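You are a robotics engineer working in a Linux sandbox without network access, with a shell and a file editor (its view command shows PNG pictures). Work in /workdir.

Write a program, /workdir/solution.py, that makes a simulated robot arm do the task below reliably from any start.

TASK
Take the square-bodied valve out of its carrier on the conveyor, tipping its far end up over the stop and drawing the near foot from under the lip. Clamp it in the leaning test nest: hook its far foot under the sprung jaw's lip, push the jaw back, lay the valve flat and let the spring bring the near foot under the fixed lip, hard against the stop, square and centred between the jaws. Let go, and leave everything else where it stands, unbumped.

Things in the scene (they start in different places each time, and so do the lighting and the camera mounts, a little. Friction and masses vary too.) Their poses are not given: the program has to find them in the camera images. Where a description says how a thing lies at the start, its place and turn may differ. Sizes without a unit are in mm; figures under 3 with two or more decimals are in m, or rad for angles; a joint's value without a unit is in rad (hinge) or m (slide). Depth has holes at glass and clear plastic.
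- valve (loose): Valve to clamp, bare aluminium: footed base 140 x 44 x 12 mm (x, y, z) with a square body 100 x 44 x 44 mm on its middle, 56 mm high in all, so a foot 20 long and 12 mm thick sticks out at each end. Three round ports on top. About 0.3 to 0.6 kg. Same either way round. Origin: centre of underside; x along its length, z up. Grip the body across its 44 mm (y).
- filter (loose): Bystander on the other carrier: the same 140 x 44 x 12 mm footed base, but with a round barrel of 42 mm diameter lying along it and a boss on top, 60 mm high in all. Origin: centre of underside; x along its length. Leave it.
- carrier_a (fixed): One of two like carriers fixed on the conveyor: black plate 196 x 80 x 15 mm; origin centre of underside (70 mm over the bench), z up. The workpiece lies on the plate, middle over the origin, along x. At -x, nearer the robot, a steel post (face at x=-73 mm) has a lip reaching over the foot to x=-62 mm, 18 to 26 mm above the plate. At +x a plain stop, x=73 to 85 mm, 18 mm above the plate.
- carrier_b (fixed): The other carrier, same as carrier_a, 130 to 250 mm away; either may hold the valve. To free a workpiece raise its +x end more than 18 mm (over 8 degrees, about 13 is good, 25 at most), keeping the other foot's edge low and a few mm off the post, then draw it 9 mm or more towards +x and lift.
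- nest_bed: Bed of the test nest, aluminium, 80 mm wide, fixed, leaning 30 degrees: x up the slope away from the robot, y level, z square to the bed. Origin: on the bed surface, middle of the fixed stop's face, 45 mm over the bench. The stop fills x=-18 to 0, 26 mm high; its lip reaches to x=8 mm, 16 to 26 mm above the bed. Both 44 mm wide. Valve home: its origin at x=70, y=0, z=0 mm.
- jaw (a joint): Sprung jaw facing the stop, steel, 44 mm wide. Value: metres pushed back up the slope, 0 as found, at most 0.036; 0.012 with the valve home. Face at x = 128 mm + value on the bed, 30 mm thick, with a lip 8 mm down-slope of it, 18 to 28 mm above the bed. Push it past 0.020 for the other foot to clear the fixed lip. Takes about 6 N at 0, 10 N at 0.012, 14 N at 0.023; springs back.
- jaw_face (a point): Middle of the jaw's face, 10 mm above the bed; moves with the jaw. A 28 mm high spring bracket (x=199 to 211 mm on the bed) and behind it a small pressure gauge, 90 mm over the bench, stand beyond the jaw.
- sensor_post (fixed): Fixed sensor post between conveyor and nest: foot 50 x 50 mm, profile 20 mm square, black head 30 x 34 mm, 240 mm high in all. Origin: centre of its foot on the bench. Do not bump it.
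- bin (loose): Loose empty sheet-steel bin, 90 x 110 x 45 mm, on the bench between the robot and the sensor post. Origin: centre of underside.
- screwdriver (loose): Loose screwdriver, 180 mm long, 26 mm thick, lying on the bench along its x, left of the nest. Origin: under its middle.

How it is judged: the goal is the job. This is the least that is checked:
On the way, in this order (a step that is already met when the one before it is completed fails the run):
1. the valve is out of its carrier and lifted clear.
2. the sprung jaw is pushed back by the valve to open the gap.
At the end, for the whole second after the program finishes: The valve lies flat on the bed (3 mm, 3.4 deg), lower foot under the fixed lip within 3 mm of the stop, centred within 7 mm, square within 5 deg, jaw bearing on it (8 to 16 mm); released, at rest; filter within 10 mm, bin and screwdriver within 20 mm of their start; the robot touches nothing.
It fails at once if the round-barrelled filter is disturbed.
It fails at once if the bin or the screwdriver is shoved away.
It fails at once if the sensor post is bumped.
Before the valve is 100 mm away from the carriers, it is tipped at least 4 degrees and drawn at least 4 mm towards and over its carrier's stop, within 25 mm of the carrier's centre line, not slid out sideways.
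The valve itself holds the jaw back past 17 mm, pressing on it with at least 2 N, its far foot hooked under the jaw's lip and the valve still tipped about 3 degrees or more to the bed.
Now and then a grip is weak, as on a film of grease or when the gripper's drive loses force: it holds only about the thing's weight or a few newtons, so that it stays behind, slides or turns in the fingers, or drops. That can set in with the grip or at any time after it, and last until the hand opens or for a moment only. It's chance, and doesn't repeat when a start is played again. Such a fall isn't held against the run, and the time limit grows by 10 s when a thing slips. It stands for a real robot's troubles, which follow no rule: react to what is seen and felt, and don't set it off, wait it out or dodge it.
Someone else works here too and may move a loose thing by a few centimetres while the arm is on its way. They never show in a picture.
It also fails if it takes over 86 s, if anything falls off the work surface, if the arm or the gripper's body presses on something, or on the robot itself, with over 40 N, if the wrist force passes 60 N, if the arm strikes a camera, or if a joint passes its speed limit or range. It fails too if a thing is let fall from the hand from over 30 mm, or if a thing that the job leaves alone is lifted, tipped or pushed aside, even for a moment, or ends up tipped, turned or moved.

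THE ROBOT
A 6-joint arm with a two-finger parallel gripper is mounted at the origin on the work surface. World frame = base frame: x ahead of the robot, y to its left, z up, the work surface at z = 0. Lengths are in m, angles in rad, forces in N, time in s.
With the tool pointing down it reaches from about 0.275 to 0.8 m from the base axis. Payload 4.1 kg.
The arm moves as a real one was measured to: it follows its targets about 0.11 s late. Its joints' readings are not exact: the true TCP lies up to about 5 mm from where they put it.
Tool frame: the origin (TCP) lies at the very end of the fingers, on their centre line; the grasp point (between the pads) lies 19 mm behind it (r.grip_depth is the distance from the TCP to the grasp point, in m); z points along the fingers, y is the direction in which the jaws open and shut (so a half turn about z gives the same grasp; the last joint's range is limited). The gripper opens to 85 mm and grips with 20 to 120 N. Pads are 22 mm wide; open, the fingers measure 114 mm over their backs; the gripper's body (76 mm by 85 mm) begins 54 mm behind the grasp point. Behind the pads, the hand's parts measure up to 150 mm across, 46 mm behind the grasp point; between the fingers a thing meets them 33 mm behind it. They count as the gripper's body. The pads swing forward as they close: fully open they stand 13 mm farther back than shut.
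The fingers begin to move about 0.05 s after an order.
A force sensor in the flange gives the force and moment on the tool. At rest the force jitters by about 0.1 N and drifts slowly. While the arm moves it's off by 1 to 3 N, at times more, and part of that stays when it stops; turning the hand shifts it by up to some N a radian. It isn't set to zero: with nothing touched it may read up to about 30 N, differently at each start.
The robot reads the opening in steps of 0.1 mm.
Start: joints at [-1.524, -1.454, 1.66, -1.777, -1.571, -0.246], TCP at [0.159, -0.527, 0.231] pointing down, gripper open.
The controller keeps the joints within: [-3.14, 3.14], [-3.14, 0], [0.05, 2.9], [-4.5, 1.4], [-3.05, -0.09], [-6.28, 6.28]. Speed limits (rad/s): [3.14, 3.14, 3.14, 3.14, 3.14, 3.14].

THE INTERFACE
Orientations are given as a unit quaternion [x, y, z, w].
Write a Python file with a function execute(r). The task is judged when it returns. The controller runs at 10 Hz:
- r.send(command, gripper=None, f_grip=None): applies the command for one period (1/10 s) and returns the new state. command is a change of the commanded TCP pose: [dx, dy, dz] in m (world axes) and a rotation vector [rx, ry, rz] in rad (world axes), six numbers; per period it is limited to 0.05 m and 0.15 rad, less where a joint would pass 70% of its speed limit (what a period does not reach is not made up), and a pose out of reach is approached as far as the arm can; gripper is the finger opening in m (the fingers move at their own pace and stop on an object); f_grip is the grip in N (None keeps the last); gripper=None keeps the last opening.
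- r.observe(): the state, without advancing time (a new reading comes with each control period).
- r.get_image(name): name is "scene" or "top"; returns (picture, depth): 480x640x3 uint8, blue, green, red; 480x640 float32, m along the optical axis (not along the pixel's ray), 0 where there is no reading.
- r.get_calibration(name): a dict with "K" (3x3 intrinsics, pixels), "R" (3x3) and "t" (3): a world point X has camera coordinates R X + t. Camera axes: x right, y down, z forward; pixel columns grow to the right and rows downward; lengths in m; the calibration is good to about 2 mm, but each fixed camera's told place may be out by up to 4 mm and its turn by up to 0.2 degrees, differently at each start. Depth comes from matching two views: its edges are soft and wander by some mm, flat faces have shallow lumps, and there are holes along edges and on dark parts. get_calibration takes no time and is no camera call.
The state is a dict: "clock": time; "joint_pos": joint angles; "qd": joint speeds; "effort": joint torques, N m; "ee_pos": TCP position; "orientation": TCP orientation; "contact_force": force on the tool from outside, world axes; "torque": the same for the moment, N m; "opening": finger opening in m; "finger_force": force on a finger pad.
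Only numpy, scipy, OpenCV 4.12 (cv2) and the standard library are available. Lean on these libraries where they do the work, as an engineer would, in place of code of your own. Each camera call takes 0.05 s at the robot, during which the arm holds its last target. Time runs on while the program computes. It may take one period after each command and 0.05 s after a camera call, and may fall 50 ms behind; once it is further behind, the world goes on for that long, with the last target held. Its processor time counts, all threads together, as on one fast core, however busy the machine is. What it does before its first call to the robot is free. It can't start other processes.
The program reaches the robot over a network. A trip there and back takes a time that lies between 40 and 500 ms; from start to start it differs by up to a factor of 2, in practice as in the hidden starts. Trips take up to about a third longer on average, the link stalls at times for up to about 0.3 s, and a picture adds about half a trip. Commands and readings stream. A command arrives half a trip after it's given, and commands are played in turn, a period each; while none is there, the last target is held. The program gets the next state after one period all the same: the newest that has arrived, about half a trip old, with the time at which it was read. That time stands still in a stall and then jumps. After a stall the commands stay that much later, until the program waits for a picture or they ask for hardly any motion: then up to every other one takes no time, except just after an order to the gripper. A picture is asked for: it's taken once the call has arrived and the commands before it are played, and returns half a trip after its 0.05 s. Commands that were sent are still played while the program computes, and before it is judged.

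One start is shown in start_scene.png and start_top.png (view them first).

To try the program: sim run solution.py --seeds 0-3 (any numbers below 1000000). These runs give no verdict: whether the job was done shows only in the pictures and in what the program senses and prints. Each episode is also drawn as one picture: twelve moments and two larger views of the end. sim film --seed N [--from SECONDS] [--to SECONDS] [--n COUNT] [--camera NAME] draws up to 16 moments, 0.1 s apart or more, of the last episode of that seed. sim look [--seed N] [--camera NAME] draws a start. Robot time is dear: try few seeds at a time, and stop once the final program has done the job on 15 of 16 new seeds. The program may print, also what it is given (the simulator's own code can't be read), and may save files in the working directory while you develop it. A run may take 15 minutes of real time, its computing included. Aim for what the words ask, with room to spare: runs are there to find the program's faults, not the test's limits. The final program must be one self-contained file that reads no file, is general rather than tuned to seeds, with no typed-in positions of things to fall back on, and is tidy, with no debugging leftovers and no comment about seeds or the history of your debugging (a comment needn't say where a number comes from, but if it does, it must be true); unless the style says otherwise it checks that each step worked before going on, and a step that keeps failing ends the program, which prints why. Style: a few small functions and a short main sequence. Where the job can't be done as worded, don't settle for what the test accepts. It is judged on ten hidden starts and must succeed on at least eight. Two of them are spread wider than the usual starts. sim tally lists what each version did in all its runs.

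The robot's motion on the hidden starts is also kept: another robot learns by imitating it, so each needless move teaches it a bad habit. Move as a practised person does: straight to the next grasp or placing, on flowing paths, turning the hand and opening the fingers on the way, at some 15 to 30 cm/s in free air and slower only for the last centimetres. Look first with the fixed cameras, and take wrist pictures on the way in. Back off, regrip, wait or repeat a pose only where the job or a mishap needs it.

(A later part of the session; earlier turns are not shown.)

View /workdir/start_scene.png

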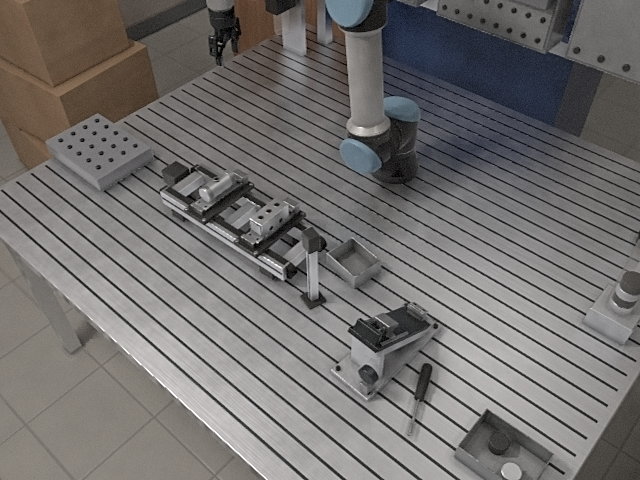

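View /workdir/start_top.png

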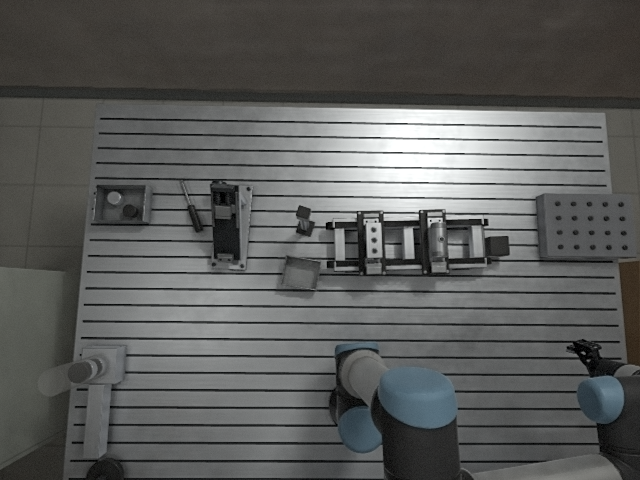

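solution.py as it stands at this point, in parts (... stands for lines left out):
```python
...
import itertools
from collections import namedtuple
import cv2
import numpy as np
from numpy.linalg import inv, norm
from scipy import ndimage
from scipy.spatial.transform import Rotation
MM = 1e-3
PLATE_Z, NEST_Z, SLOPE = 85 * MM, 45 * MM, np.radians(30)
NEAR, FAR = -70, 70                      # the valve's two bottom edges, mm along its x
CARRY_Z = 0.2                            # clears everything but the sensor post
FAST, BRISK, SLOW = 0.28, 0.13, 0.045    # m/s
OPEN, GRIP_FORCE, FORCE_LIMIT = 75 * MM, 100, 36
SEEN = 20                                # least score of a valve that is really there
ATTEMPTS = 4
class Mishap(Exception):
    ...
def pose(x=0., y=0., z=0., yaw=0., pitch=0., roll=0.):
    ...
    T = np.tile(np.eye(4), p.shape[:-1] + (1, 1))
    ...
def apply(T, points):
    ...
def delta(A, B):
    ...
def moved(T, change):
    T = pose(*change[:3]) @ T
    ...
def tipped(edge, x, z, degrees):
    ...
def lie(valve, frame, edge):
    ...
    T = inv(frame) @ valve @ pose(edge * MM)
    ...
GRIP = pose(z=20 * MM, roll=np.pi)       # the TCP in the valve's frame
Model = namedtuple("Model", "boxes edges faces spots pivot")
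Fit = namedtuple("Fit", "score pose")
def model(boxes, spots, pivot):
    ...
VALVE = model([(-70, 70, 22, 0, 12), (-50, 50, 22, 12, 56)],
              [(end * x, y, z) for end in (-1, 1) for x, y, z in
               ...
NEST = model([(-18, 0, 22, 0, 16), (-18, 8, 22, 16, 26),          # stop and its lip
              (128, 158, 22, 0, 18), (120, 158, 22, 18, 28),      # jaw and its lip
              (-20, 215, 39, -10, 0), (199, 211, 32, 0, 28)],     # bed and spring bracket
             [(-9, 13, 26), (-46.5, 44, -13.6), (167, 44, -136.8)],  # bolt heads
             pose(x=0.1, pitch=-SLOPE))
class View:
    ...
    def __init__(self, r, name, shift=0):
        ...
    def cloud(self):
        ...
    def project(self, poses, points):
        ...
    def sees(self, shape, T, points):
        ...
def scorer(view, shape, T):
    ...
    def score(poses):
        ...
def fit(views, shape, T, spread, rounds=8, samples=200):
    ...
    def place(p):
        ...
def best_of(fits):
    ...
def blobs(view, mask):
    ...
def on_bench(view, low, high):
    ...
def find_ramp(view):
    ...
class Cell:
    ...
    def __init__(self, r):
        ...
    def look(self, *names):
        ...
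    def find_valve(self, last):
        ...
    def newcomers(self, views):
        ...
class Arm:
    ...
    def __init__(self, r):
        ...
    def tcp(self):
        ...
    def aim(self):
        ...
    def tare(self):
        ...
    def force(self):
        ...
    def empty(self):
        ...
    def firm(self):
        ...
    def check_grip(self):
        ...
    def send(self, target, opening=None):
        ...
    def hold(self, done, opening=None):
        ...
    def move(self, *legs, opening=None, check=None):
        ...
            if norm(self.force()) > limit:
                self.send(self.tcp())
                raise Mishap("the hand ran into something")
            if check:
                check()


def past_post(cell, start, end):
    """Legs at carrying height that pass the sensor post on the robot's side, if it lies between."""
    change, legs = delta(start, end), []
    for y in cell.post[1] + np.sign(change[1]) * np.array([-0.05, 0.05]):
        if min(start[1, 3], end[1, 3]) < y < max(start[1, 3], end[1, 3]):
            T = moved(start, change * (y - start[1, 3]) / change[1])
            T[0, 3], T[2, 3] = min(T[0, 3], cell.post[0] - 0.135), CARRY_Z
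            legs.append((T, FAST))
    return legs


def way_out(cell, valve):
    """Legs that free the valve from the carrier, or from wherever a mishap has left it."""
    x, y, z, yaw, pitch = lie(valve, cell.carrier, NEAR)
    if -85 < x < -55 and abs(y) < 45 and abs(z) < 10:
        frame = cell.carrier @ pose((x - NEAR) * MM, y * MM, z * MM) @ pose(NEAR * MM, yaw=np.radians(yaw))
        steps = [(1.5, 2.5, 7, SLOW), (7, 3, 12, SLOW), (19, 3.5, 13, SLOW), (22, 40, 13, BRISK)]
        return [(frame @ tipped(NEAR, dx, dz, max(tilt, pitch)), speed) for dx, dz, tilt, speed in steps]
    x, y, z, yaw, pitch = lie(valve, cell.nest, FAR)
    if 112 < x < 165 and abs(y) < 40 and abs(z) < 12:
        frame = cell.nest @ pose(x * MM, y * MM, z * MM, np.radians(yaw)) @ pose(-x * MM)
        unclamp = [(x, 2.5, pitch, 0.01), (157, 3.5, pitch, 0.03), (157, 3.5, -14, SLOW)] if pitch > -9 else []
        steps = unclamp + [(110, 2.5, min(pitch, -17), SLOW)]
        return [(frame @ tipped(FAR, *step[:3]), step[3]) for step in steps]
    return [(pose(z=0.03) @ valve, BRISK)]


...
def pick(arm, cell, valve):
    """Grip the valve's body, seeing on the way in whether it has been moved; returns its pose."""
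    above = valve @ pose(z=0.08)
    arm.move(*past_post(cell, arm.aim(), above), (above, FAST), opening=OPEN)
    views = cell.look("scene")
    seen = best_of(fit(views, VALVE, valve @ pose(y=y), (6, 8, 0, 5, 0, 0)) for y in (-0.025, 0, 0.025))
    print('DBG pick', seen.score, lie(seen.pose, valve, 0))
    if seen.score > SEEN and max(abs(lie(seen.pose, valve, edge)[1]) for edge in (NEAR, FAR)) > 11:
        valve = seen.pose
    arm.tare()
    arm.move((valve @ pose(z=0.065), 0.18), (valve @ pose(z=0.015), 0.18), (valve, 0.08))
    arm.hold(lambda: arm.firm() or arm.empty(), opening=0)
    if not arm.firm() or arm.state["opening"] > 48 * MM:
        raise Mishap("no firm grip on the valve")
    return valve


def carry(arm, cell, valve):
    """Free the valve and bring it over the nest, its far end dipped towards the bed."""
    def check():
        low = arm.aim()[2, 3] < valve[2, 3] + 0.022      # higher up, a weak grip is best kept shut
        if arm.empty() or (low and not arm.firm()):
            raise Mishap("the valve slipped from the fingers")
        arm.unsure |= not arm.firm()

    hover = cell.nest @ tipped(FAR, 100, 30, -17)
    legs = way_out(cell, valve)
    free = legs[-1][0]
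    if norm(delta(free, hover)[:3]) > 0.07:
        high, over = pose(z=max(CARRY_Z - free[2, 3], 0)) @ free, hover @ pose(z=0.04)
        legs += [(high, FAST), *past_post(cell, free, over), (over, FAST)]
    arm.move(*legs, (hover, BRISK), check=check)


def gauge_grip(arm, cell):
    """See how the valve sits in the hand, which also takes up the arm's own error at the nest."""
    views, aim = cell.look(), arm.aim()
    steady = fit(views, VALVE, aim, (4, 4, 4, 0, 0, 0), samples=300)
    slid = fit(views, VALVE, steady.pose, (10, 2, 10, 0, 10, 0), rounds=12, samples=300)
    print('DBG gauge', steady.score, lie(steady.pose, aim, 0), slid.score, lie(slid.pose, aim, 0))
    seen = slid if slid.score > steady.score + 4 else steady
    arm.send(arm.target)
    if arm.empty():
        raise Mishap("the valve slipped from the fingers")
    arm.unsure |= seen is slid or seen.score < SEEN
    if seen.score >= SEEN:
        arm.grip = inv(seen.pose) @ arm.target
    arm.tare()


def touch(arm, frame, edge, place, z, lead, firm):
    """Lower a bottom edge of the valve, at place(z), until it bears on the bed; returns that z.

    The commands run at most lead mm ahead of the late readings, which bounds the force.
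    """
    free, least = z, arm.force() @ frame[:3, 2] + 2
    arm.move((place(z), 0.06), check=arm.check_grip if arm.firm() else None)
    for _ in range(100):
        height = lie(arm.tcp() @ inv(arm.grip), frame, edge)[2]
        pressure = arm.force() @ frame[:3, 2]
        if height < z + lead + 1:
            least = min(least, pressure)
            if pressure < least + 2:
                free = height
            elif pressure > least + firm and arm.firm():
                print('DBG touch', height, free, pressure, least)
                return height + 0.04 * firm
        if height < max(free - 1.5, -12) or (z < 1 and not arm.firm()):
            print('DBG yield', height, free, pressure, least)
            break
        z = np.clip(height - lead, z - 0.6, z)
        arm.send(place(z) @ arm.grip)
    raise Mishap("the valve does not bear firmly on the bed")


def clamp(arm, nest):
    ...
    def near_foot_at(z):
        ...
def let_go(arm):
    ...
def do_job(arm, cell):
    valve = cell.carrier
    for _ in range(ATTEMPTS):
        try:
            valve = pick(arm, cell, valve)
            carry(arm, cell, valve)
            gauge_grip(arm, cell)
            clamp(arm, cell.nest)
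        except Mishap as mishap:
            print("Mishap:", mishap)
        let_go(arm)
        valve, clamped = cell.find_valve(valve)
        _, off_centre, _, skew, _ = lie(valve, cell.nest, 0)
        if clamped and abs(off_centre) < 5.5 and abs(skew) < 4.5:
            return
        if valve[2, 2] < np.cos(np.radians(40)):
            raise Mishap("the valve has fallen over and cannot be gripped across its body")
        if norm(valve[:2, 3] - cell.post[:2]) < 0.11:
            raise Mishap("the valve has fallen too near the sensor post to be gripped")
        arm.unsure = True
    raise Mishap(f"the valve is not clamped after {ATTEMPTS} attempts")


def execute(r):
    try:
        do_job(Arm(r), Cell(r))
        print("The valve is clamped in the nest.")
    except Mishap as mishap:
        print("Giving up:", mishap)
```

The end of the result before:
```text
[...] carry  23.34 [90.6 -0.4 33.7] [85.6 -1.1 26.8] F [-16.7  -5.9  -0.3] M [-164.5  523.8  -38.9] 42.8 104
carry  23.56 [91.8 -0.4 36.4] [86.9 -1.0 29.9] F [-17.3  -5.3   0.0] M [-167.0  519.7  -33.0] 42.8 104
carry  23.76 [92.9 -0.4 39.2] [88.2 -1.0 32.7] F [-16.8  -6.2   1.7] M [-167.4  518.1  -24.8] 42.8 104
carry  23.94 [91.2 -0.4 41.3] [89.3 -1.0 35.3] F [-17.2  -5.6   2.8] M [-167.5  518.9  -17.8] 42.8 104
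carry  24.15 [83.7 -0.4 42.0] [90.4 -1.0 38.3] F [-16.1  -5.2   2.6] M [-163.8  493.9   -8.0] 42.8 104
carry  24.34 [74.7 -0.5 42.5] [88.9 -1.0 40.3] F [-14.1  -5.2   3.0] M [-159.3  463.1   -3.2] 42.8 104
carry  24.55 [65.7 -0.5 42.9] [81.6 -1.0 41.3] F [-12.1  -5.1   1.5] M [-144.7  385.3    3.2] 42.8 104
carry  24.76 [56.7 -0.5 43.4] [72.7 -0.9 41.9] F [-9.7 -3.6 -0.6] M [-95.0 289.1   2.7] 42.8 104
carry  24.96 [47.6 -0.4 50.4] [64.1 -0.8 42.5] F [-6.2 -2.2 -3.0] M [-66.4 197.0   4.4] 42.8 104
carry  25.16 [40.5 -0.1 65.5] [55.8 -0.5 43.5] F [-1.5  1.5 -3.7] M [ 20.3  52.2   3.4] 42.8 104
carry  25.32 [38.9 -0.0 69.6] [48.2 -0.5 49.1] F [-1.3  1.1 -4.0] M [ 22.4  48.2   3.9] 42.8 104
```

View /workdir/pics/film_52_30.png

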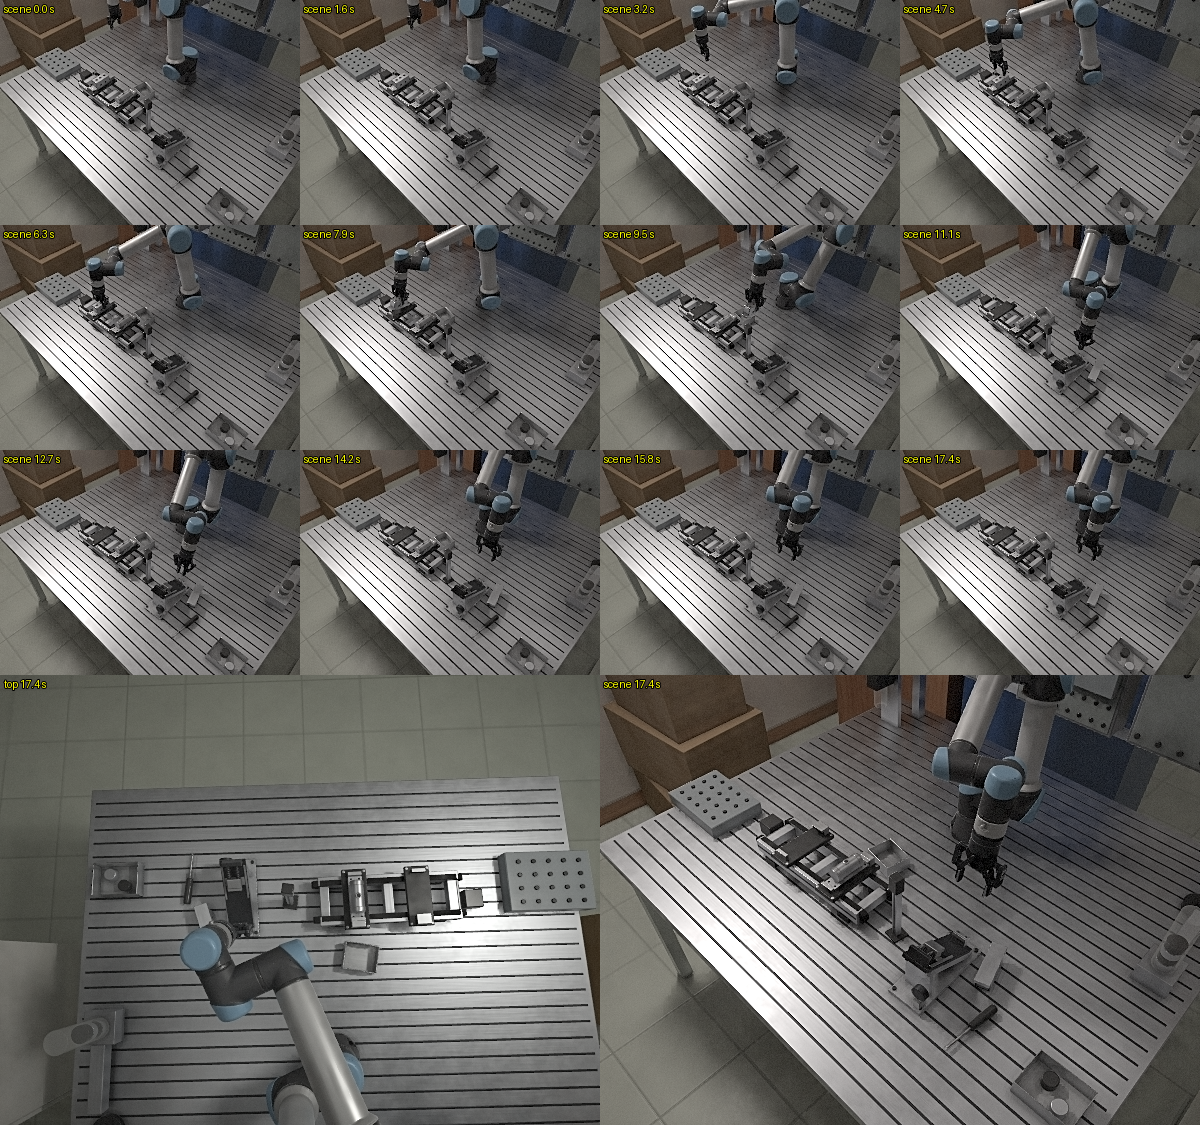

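```bash
cd /workdir; cp solution.py debug_version.py; python3 - <<'E'
import re
s=open('solution.py').read()
def rep(a,b):
    global s
    assert s.count(a)==1,a
    s=s.replace(a,b)
s=re.sub(r" *print\('DBG.*\n","",s)
rep("least = min(least, pressure)","least = np.clip(pressure, least - 0.5, least)    # follows drift, not a single spike")
rep('''    """Lower a bottom edge of the valve, at place(z), until it bears on the bed; returns that z.

    The commands run at most lead mm ahead of the late readings, which bounds the force.
''','''    """Lower a bottom edge of the valve, at place(z), until it bears on the bed; returns that z.

    The commands run at most lead mm ahead of the late readings, which bounds the force.
    If the force begins to rise but does not reach firm newtons, the valve is giving in the fingers.
''')
rep("return height + 0.04 * firm","return height + firm / STIFFNESS")
rep("SEEN = 20 ","STIFFNESS = 25                           # N per mm of the arm's reading, against the bed\nSEEN = 20 ")
rep('''def past_post(''','''def raised(T):
    return pose(z=max(CARRY_Z - T[2, 3], 0)) @ T


def past_post(''')
rep('''        high, over = pose(z=max(CARRY_Z - free[2, 3], 0)) @ free, hover @ pose(z=0.04)
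        legs += [(high, FAST), ''','''        over = hover @ pose(z=0.04)
        legs += [(raised(free), FAST), ''')
rep('''    arm.move(*past_post(cell, arm.aim(), above), (above, FAST), opening=OPEN)
''','''    from_high = [(raised(above), FAST)] if above[2, 3] < 0.13 else []
    arm.move(*past_post(cell, arm.aim(), above), *from_high, (above, FAST), opening=OPEN)
''')
rep('''            return
        if valve[2, 2]''','''            print(f"Clamped: {off_centre:+.1f} mm off centre, {skew:+.1f} degrees askew.")
            return
        if valve[2, 2]''')
rep('''        print("The valve is clamped in the nest.")
''','')
rep("    arm.send(arm.target)\n    if arm.empty():","    arm.send(arm.target)                 # for a fresh reading\n    if arm.empty():")
rep("def way_out(cell, valve):\n    \"\"\"Legs that free the valve from the carrier, or from wherever a mishap has left it.\"\"\"","def way_out(cell, valve):\n    \"\"\"Legs that free the valve from the carrier's lip or, after a mishap, from the jaw's or any other place.\"\"\"")
open('solution.py','w').write(s)
E
sed -n '150,500p' solution.py; wc solution.py; awk 'length>115' solution.py
```

```text
        g = cv2.remap(view.gradient, uv, None, cv2.INTER_LINEAR)[:, :a].reshape(lines.shape).mean(2)
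        step = abs(g[..., 0] * along[..., 1] - g[..., 1] * along[..., 0]) / (norm(along, axis=-1) + 2)
        depth = cv2.remap(view.depth, uv, None, cv2.INTER_NEAREST)[:, a:b]
        agree = np.where(depth > 0, np.exp(-((depth - z[:, a:b]) / 0.015) ** 2), 0.5)
        dark = cv2.remap(view.dark, uv, None, cv2.INTER_LINEAR)[:, b:-1]
        return ((step / (step + 0.08) - 0.3).sum(1) + 0.4 * (agree - 0.6).sum(1)
                + 3 * (dark / (abs(dark) + 0.15)).sum(1))
    return score


def fit(views, shape, T, spread, rounds=8, samples=200):
    """Best pose near T and its score, by cross-entropy search.

    spread: mm and degrees for each argument of pose(), taken about the model's pivot.
    """
    spread = np.r_[np.multiply(spread[:3], MM), np.radians(spread[3:])]
    rng = np.random.default_rng(0)
    mean, cov = np.zeros(6), np.eye(6)

    def place(p):
        return T @ shape.pivot @ pose(*(p * spread).T) @ inv(shape.pivot)

    for i in range(rounds):
        if i % 4 == 0:
            scorers = [scorer(view, shape, place(mean)) for view in views]
        p = rng.multivariate_normal(mean, cov, samples) * (spread > 0)
        poses = place(p)
        scores = sum(score(poses) for score in scorers) - 0.15 * np.square(p).sum(1)
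        best = np.argsort(-scores)[:samples // 10]
        mean, cov = p[best].mean(0), 0.8 * np.cov(p[best].T) + 0.2 * cov
    return Fit(scores[best].mean(), place(mean))


def best_of(fits):
    return max(fits, key=lambda f: f.score, default=Fit(-np.inf, None))


def blobs(view, mask):
    """Centre and heading of each patch of the mask that is about as large as the valve."""
    labels, _ = ndimage.label(mask)
    sizes, cloud = np.bincount(labels.ravel()), view.cloud()
    for label in np.flatnonzero((sizes > 150) & (sizes < 4000)):
        points = cloud[labels == label]
        axis = np.linalg.svd(points[:, :2] - points[:, :2].mean(0), full_matrices=False)[2][0]
        yield points.mean(0), np.arctan(axis[1] / axis[0])


def on_bench(view, low, high):
    """Mask of the pixels within the arm's part of the bench and between two heights."""
    cloud = view.cloud()
    return ((cloud > (0.2, -0.55, low)) & (cloud < (0.85, 0.65, high))).all(-1)


def find_ramp(view):
    """The nest's rough level frame, from its ramp in a height map."""
    cell, corner = 5 * MM, np.array([0.2, 0.0])
    points = view.cloud()[on_bench(view, 0, 0.3)]
    points = points[points[:, 1] > corner[1]]
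    heights = np.zeros((131, 131), np.float32)
    np.maximum.at(heights, tuple(((points[:, :2] - corner) / cell).astype(int).T), points[:, 2])
    a, b = np.mgrid[-27:28, -27:28] * cell
    found = []
    for yaw in np.radians(np.arange(-45, 46, 3)):
        x, y = a * np.cos(yaw) + b * np.sin(yaw) + 0.075, b * np.cos(yaw) - a * np.sin(yaw)
        ramp = np.where(abs(y) < 0.04, NEST_Z + x * np.tan(SLOPE), 0.01)
        ramp += 0.03 * ((abs(y) < 0.022) & ((x < 0) | (abs(x - 0.109) < 0.016)))
        mask = np.float32((x > -0.025) & (x < 0.17) & (abs(y) < 0.06))
        error = cv2.matchTemplate(heights, np.float32(ramp), cv2.TM_SQDIFF, mask=mask) / mask.sum()
        centre = corner + (np.array(np.unravel_index(error.argmin(), error.shape)) + 27.5) * cell
        found.append((error.min(), *centre, NEST_Z, yaw))
    return pose(*min(found)[1:]) @ pose(-0.075)


class Cell:
    """The nest, the post and the valve's carrier, seen by two cameras made to agree on the nest."""

    def __init__(self, r):
        self.r = r
        self.first = top, scene = View(r, "top"), View(r, "scene")
        from_top = fit([top], NEST, find_ramp(top) @ pose(pitch=SLOPE), (6, 6, 0, 2, 0, 0)).pose
        from_scene = fit([scene], NEST, from_top, (7, 7, 0, 0.7, 0, 0), samples=400).pose
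        gap = delta(from_top @ NEST.pivot, from_scene @ NEST.pivot)[:3]
        self.shift = {"top": 0.4 * gap, "scene": -0.6 * gap}
        top.eye, scene.eye = top.eye + self.shift["top"], scene.eye + self.shift["scene"]
        nest = fit(self.first, NEST, pose(*self.shift["top"]) @ from_top, (1, 1, 0, 0.7, 0, 0), rounds=4)
        valve = best_of(fit(self.first, VALVE, pose(*centre[:2], PLATE_Z, heading), (5, 5, 0, 3, 0, 0))
                        for centre, heading in blobs(top, on_bench(top, 0.126, 0.16))
                        if centre[1] < from_top[1, 3] - 0.15)
        head = np.vstack([view.cloud()[on_bench(view, 0.195, 0.25)] for view in self.first])
        head = head[(head[:, 0] > 0.3) & (head[:, 1] > -0.2) & (head[:, 1] < from_top[1, 3])]
        if nest.score < 15 or valve.score < SEEN or len(head) < 20:
            raise Mishap("cannot make out the nest, the valve and the sensor post")
        self.nest, self.carrier, self.post = nest.pose, valve.pose, np.median(head, 0)

    def look(self, *names):
        return [View(self.r, name, self.shift[name]) for name in names or ("top", "scene")]

    def find_valve(self, last):
        """The valve's pose, and whether it is clamped; last is where it lay before."""
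        views = self.look()
        home = fit(views, VALVE, self.nest @ tipped(FAR, 140, 0, 0), (0.7, 4, 0.7, 2, 0, 0))
        on_lip = fit(views, VALVE, self.nest @ tipped(FAR, 148, 0, -3), (0.7, 4, 0.7, 2, 1, 0))
        resting = [self.nest @ tipped(FAR, x, 0, -np.degrees(np.arctan2(26, x - 8))) for x in (75, 100, 125, 148)]
        loose = best_of(fit(views, VALVE, T, (5, 5, 3, 3, 3, 1), rounds=12) for T in resting + [last])
        if home.score > max(SEEN, on_lip.score + 1.5, loose.score - 4):
            return home.pose, True
        found = best_of([on_lip, loose])
        if found.score < 2 * SEEN:
            found = best_of([found] + [fit(views, VALVE, T, (10, 8, 8, 8, 8, 8), rounds=12)
                                       for T in self.newcomers(views)])
        if found.score < SEEN:
            raise Mishap("the valve is nowhere to be seen")
        return (found.pose if found.pose[0, 0] > 0 else found.pose @ pose(yaw=np.pi)), False

    def newcomers(self, views):
        """Guesses for a fallen valve, on each of its sides, wherever something new has turned up."""
        for view, first in zip(views, self.first):
            for centre, heading in blobs(view, on_bench(view, 0.02, 0.19) & (view.depth < first.depth - 0.02)):
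                for roll in np.radians([0, 90, 180, 270]):
                    yield pose(*centre - (0, 0, 0.02), heading, roll=roll) @ inv(VALVE.pivot)


# ---------------------------------------------------------------- motion

class Arm:
    """Moves the hand by way of the pose that a valve in its grip would have."""

    def __init__(self, r):
        self.r, self.state, self.grip = r, r.observe(), GRIP
        self.target = self.tcp()
        self.squeeze = 0                     # finger force that the present grip has reached
        self.unsure = False                  # whether the valve may sit turned in the fingers
        self.tare()

    def tcp(self):
        turn = Rotation.from_quat(self.state["orientation"]).as_rotvec()
        return moved(np.eye(4), np.r_[self.state["ee_pos"], turn])

    def aim(self):
        return self.target @ inv(self.grip)

    def tare(self):
        self.rest = np.array(self.state["contact_force"])

    def force(self):
        return self.state["contact_force"] - self.rest

    def empty(self):
        return self.state["opening"] < 35 * MM

    def firm(self):
        """A failing drive takes most of the finger force away, a greasy grip only a few newtons."""
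        return not self.empty() and self.state["finger_force"] > max(0.9 * GRIP_FORCE, self.squeeze - 2.5)

    def check_grip(self):
        if not self.firm():
            raise Mishap("the grip gave way")

    def send(self, target, opening=None):
        change = delta(self.target, target)
        change /= max(1, norm(change[:3]) / 0.04, norm(change[3:]) / 0.14)
        self.state = self.r.send(change, gripper=opening, f_grip=GRIP_FORCE)
        self.target = moved(self.target, change)
        peak = min(max(self.squeeze, self.state["finger_force"]), GRIP_FORCE + 2)
        self.squeeze = peak if opening is None else 0

    def hold(self, done, opening=None):
        """Hold still until done() is true; says whether it came true."""
        for _ in range(15):
            self.send(self.target, opening)
            if done():
                return True
        return False

    def move(self, *legs, opening=None, check=None):
        """Flow through (pose, speed) legs with rounded corners; check() may raise a Mishap."""
        start, limit = self.target, max(FORCE_LIMIT, norm(self.force()) + 10)
        knots = np.array([np.zeros(6)] + [delta(start, T @ self.grip) for T, _ in legs])
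        steps = np.diff(knots, axis=0)
        lengths = np.maximum(norm(steps[:, :3], axis=1), 0.22 * norm(steps[:, 3:], axis=1))
        times = np.r_[0, np.cumsum(lengths / [speed for _, speed in legs] + 1e-6)]
        ticks = np.arange(-0.15, times[-1] + 0.25, 0.025)
        path = np.column_stack([np.interp(ticks, times, k) for k in knots.T])
        for change in ndimage.uniform_filter1d(path, 13, axis=0, mode="nearest")[4::4]:
            self.send(moved(start, change), opening)
            if norm(self.force()) > limit:
                self.send(self.tcp())
                raise Mishap("the hand ran into something")
            if check:
                check()


def raised(T):
    return pose(z=max(CARRY_Z - T[2, 3], 0)) @ T


def past_post(cell, start, end):
    """Legs at carrying height that pass the sensor post on the robot's side, if it lies between."""
    change, legs = delta(start, end), []
    for y in cell.post[1] + np.sign(change[1]) * np.array([-0.05, 0.05]):
        if min(start[1, 3], end[1, 3]) < y < max(start[1, 3], end[1, 3]):
            T = moved(start, change * (y - start[1, 3]) / change[1])
            T[0, 3], T[2, 3] = min(T[0, 3], cell.post[0] - 0.135), CARRY_Z
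            legs.append((T, FAST))
    return legs


def way_out(cell, valve):
    """Legs that free the valve from the carrier's lip or, after a mishap, from the jaw's or any other place."""
    x, y, z, yaw, pitch = lie(valve, cell.carrier, NEAR)
    if -85 < x < -55 and abs(y) < 45 and abs(z) < 10:
        frame = cell.carrier @ pose((x - NEAR) * MM, y * MM, z * MM) @ pose(NEAR * MM, yaw=np.radians(yaw))
        steps = [(1.5, 2.5, 7, SLOW), (7, 3, 12, SLOW), (19, 3.5, 13, SLOW), (22, 40, 13, BRISK)]
        return [(frame @ tipped(NEAR, dx, dz, max(tilt, pitch)), speed) for dx, dz, tilt, speed in steps]
    x, y, z, yaw, pitch = lie(valve, cell.nest, FAR)
    if 112 < x < 165 and abs(y) < 40 and abs(z) < 12:
        frame = cell.nest @ pose(x * MM, y * MM, z * MM, np.radians(yaw)) @ pose(-x * MM)
        unclamp = [(x, 2.5, pitch, 0.01), (157, 3.5, pitch, 0.03), (157, 3.5, -14, SLOW)] if pitch > -9 else []
        steps = unclamp + [(110, 2.5, min(pitch, -17), SLOW)]
        return [(frame @ tipped(FAR, *step[:3]), step[3]) for step in steps]
    return [(pose(z=0.03) @ valve, BRISK)]


# ---------------------------------------------------------------- the job

def pick(arm, cell, valve):
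    """Grip the valve's body, seeing on the way in whether it has been moved; returns its pose."""
    above = valve @ pose(z=0.08)
    from_high = [(raised(above), FAST)] if above[2, 3] < 0.13 else []
    arm.move(*past_post(cell, arm.aim(), above), *from_high, (above, FAST), opening=OPEN)
    views = cell.look("scene")
    seen = best_of(fit(views, VALVE, valve @ pose(y=y), (6, 8, 0, 5, 0, 0)) for y in (-0.025, 0, 0.025))
    if seen.score > SEEN and max(abs(lie(seen.pose, valve, edge)[1]) for edge in (NEAR, FAR)) > 11:
        valve = seen.pose
    arm.tare()
    arm.move((valve @ pose(z=0.065), 0.18), (valve @ pose(z=0.015), 0.18), (valve, 0.08))
    arm.hold(lambda: arm.firm() or arm.empty(), opening=0)
    if not arm.firm() or arm.state["opening"] > 48 * MM:
        raise Mishap("no firm grip on the valve")
    return valve


def carry(arm, cell, valve):
    """Free the valve and bring it over the nest, its far end dipped towards the bed."""
    def check():
        low = arm.aim()[2, 3] < valve[2, 3] + 0.022      # higher up, a weak grip is best kept shut
        if arm.empty() or (low and not arm.firm()):
            raise Mishap("the valve slipped from the fingers")
        arm.unsure |= not arm.firm()

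    hover = cell.nest @ tipped(FAR, 100, 30, -17)
    legs = way_out(cell, valve)
    free = legs[-1][0]
    if norm(delta(free, hover)[:3]) > 0.07:
        over = hover @ pose(z=0.04)
        legs += [(raised(free), FAST), *past_post(cell, free, over), (over, FAST)]
    arm.move(*legs, (hover, BRISK), check=check)


def gauge_grip(arm, cell):
    """See how the valve sits in the hand, which also takes up the arm's own error at the nest."""
    views, aim = cell.look(), arm.aim()
    steady = fit(views, VALVE, aim, (4, 4, 4, 0, 0, 0), samples=300)
    slid = fit(views, VALVE, steady.pose, (10, 2, 10, 0, 10, 0), rounds=12, samples=300)
    seen = slid if slid.score > steady.score + 4 else steady
    arm.send(arm.target)                 # for a fresh reading
    if arm.empty():
        raise Mishap("the valve slipped from the fingers")
    arm.unsure |= seen is slid or seen.score < SEEN
    if seen.score >= SEEN:
        arm.grip = inv(seen.pose) @ arm.target
    arm.tare()


def touch(arm, frame, edge, place, z, lead, firm):
    """Lower a bottom edge of the valve, at place(z), until it bears on the bed; returns that z.

    The commands run at most lead mm ahead of the late readings, which bounds the force.
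    If the force begins to rise but does not reach firm newtons, the valve is giving in the fingers.
    """
    free, least = z, arm.force() @ frame[:3, 2] + 2
    arm.move((place(z), 0.06), check=arm.check_grip if arm.firm() else None)
    for _ in range(100):
        height = lie(arm.tcp() @ inv(arm.grip), frame, edge)[2]
        pressure = arm.force() @ frame[:3, 2]
        if height < z + lead + 1:
            least = np.clip(pressure, least - 0.5, least)    # follows drift, not a single spike
            if pressure < least + 2:
                free = height
            elif pressure > least + firm and arm.firm():
                return height + firm / STIFFNESS
        if height < max(free - 1.5, -12) or (z < 1 and not arm.firm()):
            break
        z = np.clip(height - lead, z - 0.6, z)
        arm.send(place(z) @ arm.grip)
    raise Mishap("the valve does not bear firmly on the bed")


def clamp(arm, nest):
    """Hook the far foot, push the jaw back, lay the valve flat and give way to the spring."""
    level = touch(arm, nest, FAR, lambda z: nest @ tipped(FAR, 112, z, -17), 6 if arm.unsure else 3.5, 0.85, 10)
    bed = nest @ pose(z=level * MM)
    arm.send(bed @ tipped(FAR, 112, 1, -17) @ arm.grip)
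    # Under the spring's load the arm gives about 3 mm backwards and 2 mm down; the poses allow for it.
    arm.move((bed @ tipped(FAR, 122, 2.2, -16.5), SLOW), (bed @ tipped(FAR, 155, 3, -13), SLOW), check=arm.check_grip)
    if -arm.force() @ bed[:3, 0] < 5:
        raise Mishap("the jaw's spring is not felt")

    def near_foot_at(z):
        return bed @ tipped(FAR, 157, 2.8, np.degrees((2.8 - z) / (FAR - NEAR)))

    flat, legs = 0, [(bed @ tipped(FAR, 157, 3.2, -11), SLOW)]
    if arm.unsure:
        flat, legs = np.degrees(-touch(arm, bed, NEAR, near_foot_at, 10, 1.8, 6) / (FAR - NEAR)), []
    arm.move(*legs, (bed @ tipped(FAR, 157, 2.8, flat), 0.07), (bed @ tipped(FAR, 151, 2.2, flat), 0.03),
             (bed @ tipped(FAR, 142, 1, flat), 0.03), check=arm.check_grip)


def let_go(arm):
    """Open the hand and draw it back, clear of the valve and of the cameras' view of it."""
    if not arm.hold(lambda: arm.state["opening"] > 50 * MM, opening=OPEN):
        raise Mishap("the fingers do not open")
    arm.grip = GRIP
    if arm.aim()[2, 3] < CARRY_Z - 0.02:
        arm.move((arm.aim() @ pose(z=0.11), 0.2))


def do_job(arm, cell):
    valve = cell.carrier
    for _ in range(ATTEMPTS):
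        try:
            valve = pick(arm, cell, valve)
            carry(arm, cell, valve)
            gauge_grip(arm, cell)
            clamp(arm, cell.nest)
        except Mishap as mishap:
            print("Mishap:", mishap)
        let_go(arm)
        valve, clamped = cell.find_valve(valve)
        _, off_centre, _, skew, _ = lie(valve, cell.nest, 0)
        if clamped and abs(off_centre) < 5.5 and abs(skew) < 4.5:
            print(f"Clamped: {off_centre:+.1f} mm off centre, {skew:+.1f} degrees askew.")
            return
        if valve[2, 2] < np.cos(np.radians(40)):
            raise Mishap("the valve has fallen over and cannot be gripped across its body")
        if norm(valve[:2, 3] - cell.post[:2]) < 0.11:
            raise Mishap("the valve has fallen too near the sensor post to be gripped")
        arm.unsure = True
    raise Mishap(f"the valve is not clamped after {ATTEMPTS} attempts")


  505  3219 23983 solution.py
    arm.move((bed @ tipped(FAR, 122, 2.2, -16.5), SLOW), (bed @ tipped(FAR, 155, 3, -13), SLOW), check=arm.check_grip)
```

```bash
cd /workdir; python3 - <<'E'
s=open('solution.py').read()
def rep(a,b):
    global s
    assert s.count(a)==1,a
    s=s.replace(a,b)
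rep("cell.carrier @ pose((x - NEAR) * MM, y * MM, z * MM) @ pose(NEAR * MM, yaw=np.radians(yaw))","cell.carrier @ pose(x * MM, y * MM, z * MM, np.radians(yaw))")
rep("Legs that free the valve from the carrier's lip or, after a mishap, from the jaw's or any other place.","Legs that free the valve: from the carrier's lip or, after a mishap, from wherever it lies.")
rep("z, lead, firm):","z, lead, press):"); rep("does not reach firm newtons","does not reach press newtons"); rep("least + firm and","least + press and"); rep("firm / STIFFNESS","press / STIFFNESS")
a=s.index("def clamp("); b=s.index("def let_go")
s=s[:a]+'''def push_jaw(arm, nest):
    """Hook the far foot under the jaw's lip and push the jaw back; returns the bed's frame as felt."""
    def far_foot_at(z):
        return nest @ tipped(FAR, 112, z, -17)

    bed = nest @ pose(z=touch(arm, nest, FAR, far_foot_at, 6 if arm.unsure else 3.5, lead=0.85, press=10) * MM)
    arm.send(bed @ tipped(FAR, 112, 1, -17) @ arm.grip)
    arm.move((bed @ tipped(FAR, 122, 2.2, -16.5), SLOW), (bed @ tipped(FAR, 155, 3, -13), SLOW),
             check=arm.check_grip)
    if -arm.force() @ bed[:3, 0] < 5:
        raise Mishap("the jaw's spring is not felt")
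    return bed


def lay_flat(arm, bed):
    """Lay the valve down and give way to the spring, which brings the near foot under the fixed lip.

    Under the spring's load the arm gives about 3 mm backwards and 2 mm down; the poses allow for it.
    """
    def near_foot_at(z):
        return bed @ tipped(FAR, 157, 2.8, np.degrees((2.8 - z) / (FAR - NEAR)))

    flat, legs = 0, [(bed @ tipped(FAR, 157, 3.2, -11), SLOW)]
    if arm.unsure:
        flat, legs = np.degrees(-touch(arm, bed, NEAR, near_foot_at, 10, lead=1.8, press=6) / (FAR - NEAR)), []
    arm.move(*legs, (bed @ tipped(FAR, 157, 2.8, flat), 0.07), (bed @ tipped(FAR, 151, 2.2, flat), 0.03),
             (bed @ tipped(FAR, 142, 1, flat), 0.03), check=arm.check_grip)


'''+s[b:]
rep("            clamp(arm, cell.nest)\n","            bed = push_jaw(arm, cell.nest)\n            lay_flat(arm, bed)\n")
open('solution.py','w').write(s)
E
sim run solution.py --seeds 100-107 | grep -v -e 'printed:' | sed -E 's/\(forces smoothed.*limit\)//'
```

```text
seed 100: ran (20.51 s, 0.97 s of it while the program computed)
  peaks : {'wrist_N': 18.1, 'joint_speed': 0.26}
    Clamped: -0.9 mm off centre, +0.4 degrees askew.
seed 101: ran (23.27 s, 0.99 s of it while the program computed)
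  peaks : {'wrist_N': 27.26, 'joint_speed': 0.25}
    Clamped: -0.9 mm off centre, +0.3 degrees askew.
seed 102: ran (20.71 s, 1.02 s of it while the program computed)
  peaks : {'wrist_N': 21.09, 'joint_speed': 0.21}
    Clamped: -1.7 mm off centre, +2.4 degrees askew.
seed 103: ran (21.28 s, 0.99 s of it while the program computed)
  peaks : {'wrist_N': 19.09, 'joint_speed': 0.24}
    Clamped: -0.6 mm off centre, -0.0 degrees askew.
seed 104: ran (22.22 s, 0.96 s of it while the program computed)
  peaks : {'wrist_N': 24.46, 'joint_speed': 0.25}
    Clamped: +2.0 mm off centre, -1.1 degrees askew.
seed 105: ran (21.49 s, 0.93 s of it while the program computed)
  peaks : {'wrist_N': 20.21, 'joint_speed': 0.24}
    Clamped: -1.6 mm off centre, +1.2 degrees askew.
seed 106: ran (22.36 s, 0.97 s of it while the program computed)
  peaks : {'wrist_N': 20.17, 'joint_speed': 0.26}
    Clamped: -0.8 mm off centre, +0.8 degrees askew.
seed 107: ran (32.85 s, 1.44 s of it while the program computed)
  peaks : {'wrist_N': 24.95, 'joint_speed': 0.25}
    Mishap: the valve slipped from the fingers
    Clamped: -0.2 mm off centre, +0.5 degrees askew.
seed 100 drawn, picture: /workdir/pics/film_61_100.png
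seed 101 drawn, picture: /workdir/pics/film_61_101.png
seed 102 drawn, picture: /workdir/pics/film_61_102.png
seed 103 drawn, picture: /workdir/pics/film_61_103.png
seed 104 drawn, picture: /workdir/pics/film_61_104.png
seed 105 drawn, picture: /workdir/pics/film_61_105.png
seed 106 drawn, picture: /workdir/pics/film_61_106.png
seed 107 drawn, picture: /workdir/pics/film_61_107.png
8 run
```

```bash
cd /workdir; sim run solution.py --seeds 108-115 | grep -v -e 'printed:' -e drawn | sed -E 's/\(forces smoothed.*limit\)//'; python3 - <<'E'
import cv2,glob,numpy as np
o=[]
for s in range(100,116):
    im=cv2.imread(sorted(glob.glob(f'pics/film_*_{s}.png'))[-1])[675:,600:]
    c=cv2.resize(im[130:390,170:470],None,fx=1.6,fy=1.6,interpolation=cv2.INTER_CUBIC); c=(255*(c/255.)**.7).astype(np.uint8); cv2.putText(c,str(s),(5,20),0,.7,(0,255,255),2); o.append(c)
cv2.imwrite('m.png',np.vstack([np.hstack(o[i:i+4]) for i in range(0,16,4)]))
E
```

View /workdir/m.png

```text
seed 108: ran (20.53 s, 1.02 s of it while the program computed)
  peaks : {'wrist_N': 23.33, 'joint_speed': 0.26}
    Clamped: -0.3 mm off centre, +1.0 degrees askew.
seed 109: ran (21.67 s, 0.92 s of it while the program computed)
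  peaks : {'wrist_N': 25.38, 'joint_speed': 0.2}
    Clamped: -2.3 mm off centre, +0.7 degrees askew.
seed 110: ran (21.94 s, 0.94 s of it while the program computed)
  peaks : {'wrist_N': 21.77, 'joint_speed': 0.23}
    Clamped: -0.6 mm off centre, +0.9 degrees askew.
seed 111: ran (20.72 s, 0.95 s of it while the program computed)
  peaks : {'wrist_N': 18.43, 'joint_speed': 0.26}
    Clamped: +1.7 mm off centre, +0.3 degrees askew.
seed 112: ran (23.35 s, 0.95 s of it while the program computed)
  peaks : {'wrist_N': 21.42, 'joint_speed': 0.27}
    Clamped: -0.7 mm off centre, +0.4 degrees askew.
seed 113: ran (23.38 s, 0.93 s of it while the program computed)
  peaks : {'wrist_N': 21.36, 'joint_speed': 0.27}
    Clamped: +0.1 mm off centre, +1.9 degrees askew.
seed 114: ran (20.96 s, 0.89 s of it while the program computed)
  peaks : {'wrist_N': 19.14, 'joint_speed': 0.37}
    Clamped: -0.8 mm off centre, +0.8 degrees askew.
seed 115: ran (23.39 s, 0.91 s of it while the program computed)
  peaks : {'wrist_N': 21.58, 'joint_speed': 0.25}
    Clamped: +0.3 mm off centre, -0.4 degrees askew.
8 run
```

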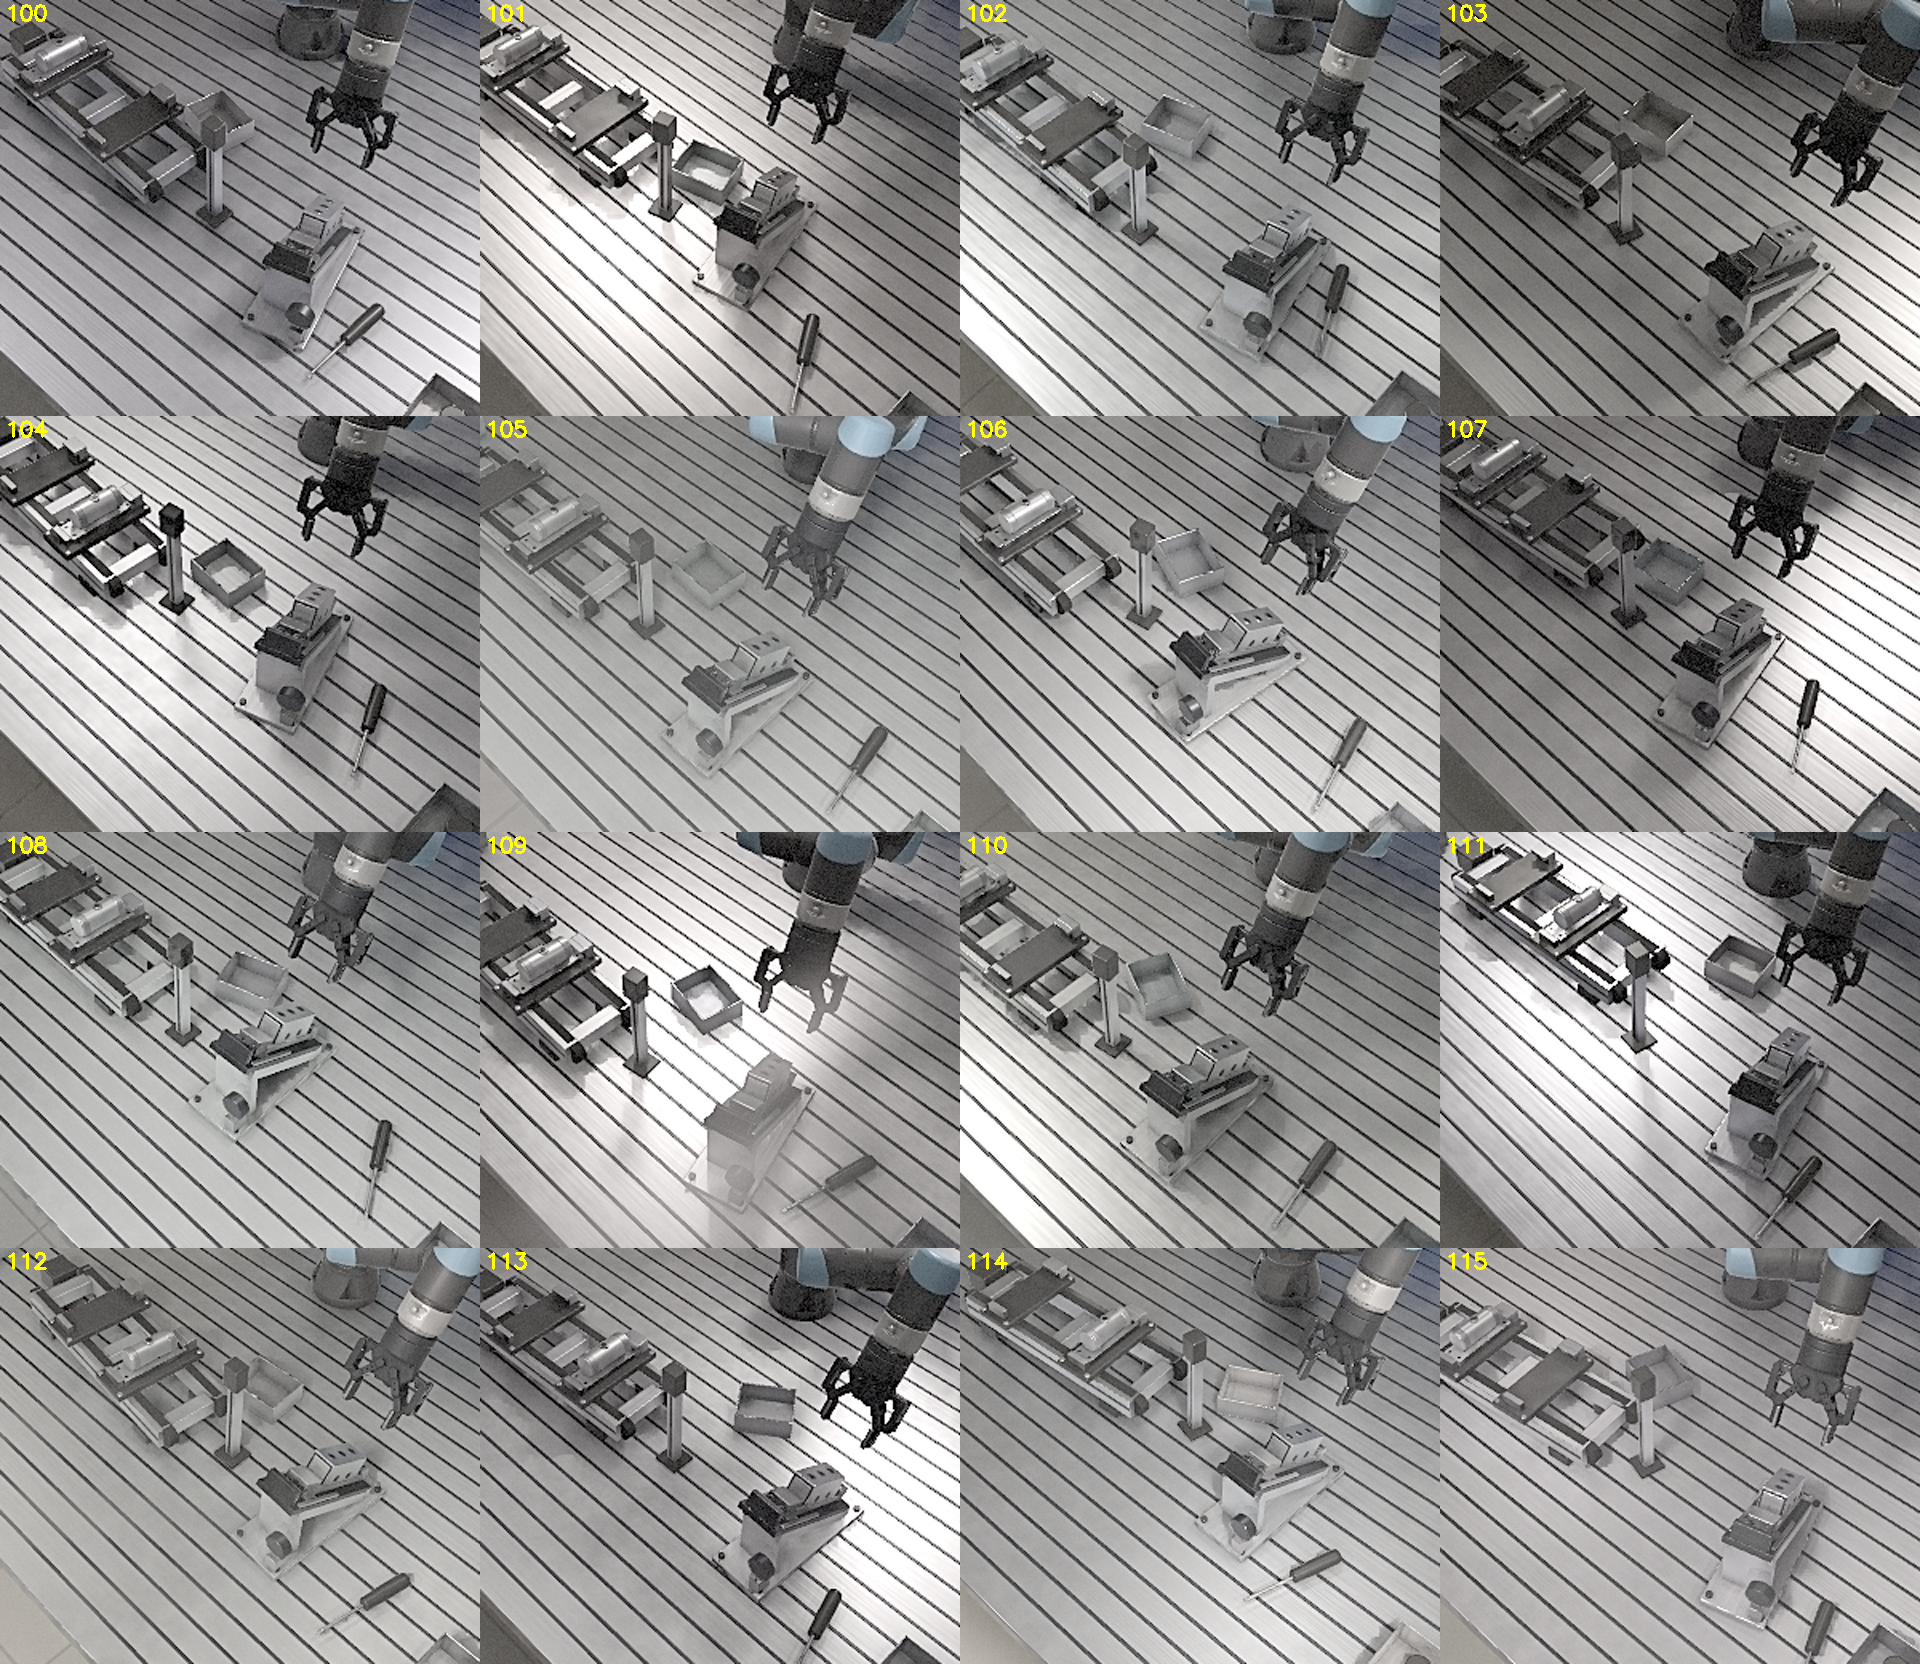

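```bash
cd /workdir; sim tally; grep -n -i -e DBG -e seed -e 'open(' -e pickle solution.py; mkdir -p dev_files; for f in *.py *.sh m.png m2.png v_*.png; do [ $f = solution.py ] || mv $f dev_files/; done; ls
```

```text
versions 1-3: 13 runs
version 4, exp.py: 1 runs, on seeds 1; peak wrist force 27 N, highest fall 0 mm, largest shift of a thing to be left alone 0 mm
version 5, dev.py: 12 runs, on seeds 0-11; peak wrist force 40 N, highest fall 0 mm, largest shift of a thing to be left alone 0 mm
version 6, drop4.py: 1 runs, on seeds 4; peak wrist force 9 N, highest fall 107 mm, largest shift of a thing to be left alone 3 mm
version 7, drop5.py: 1 runs, on seeds 5; peak wrist force 9 N, highest fall 84 mm, largest shift of a thing to be left alone 2 mm
version 8, drop6.py: 1 runs, on seeds 6; peak wrist force 60 N, highest fall 24 mm, largest shift of a thing to be left alone 0 mm
version 9, drop7.py: 1 runs, on seeds 7; peak wrist force 40 N, highest fall 8 mm, largest shift of a thing to be left alone 0 mm
version 10, dev.py: 12 runs, on seeds 12-23; peak wrist force 45 N, highest fall 8 mm, largest shift of a thing to be left alone 0 mm
version 11, dev.py: 8 runs, on seeds 13-14,24-29; peak wrist force 62 N, highest fall 0 mm, largest shift of a thing to be left alone 0 mm
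version 12, redo.py: 1 runs, on seeds 26; peak wrist force 28 N, highest fall 0 mm, largest shift of a thing to be left alone 0 mm
version 13, drop30.py: 1 runs, on seeds 30; peak wrist force 12 N, highest fall 57 mm, largest shift of a thing to be left alone 0 mm
version 14, drop31.py: 1 runs, on seeds 31; peak wrist force 25 N, highest fall 25 mm, largest shift of a thing to be left alone 0 mm
version 15, solution.py as it stands: 16 runs, on seeds 100-115; peak wrist force 27 N, highest fall 0 mm, largest shift of a thing to be left alone 0 mm
data
dev_files
pics
solution.py
start_scene.png
start_top.png
```

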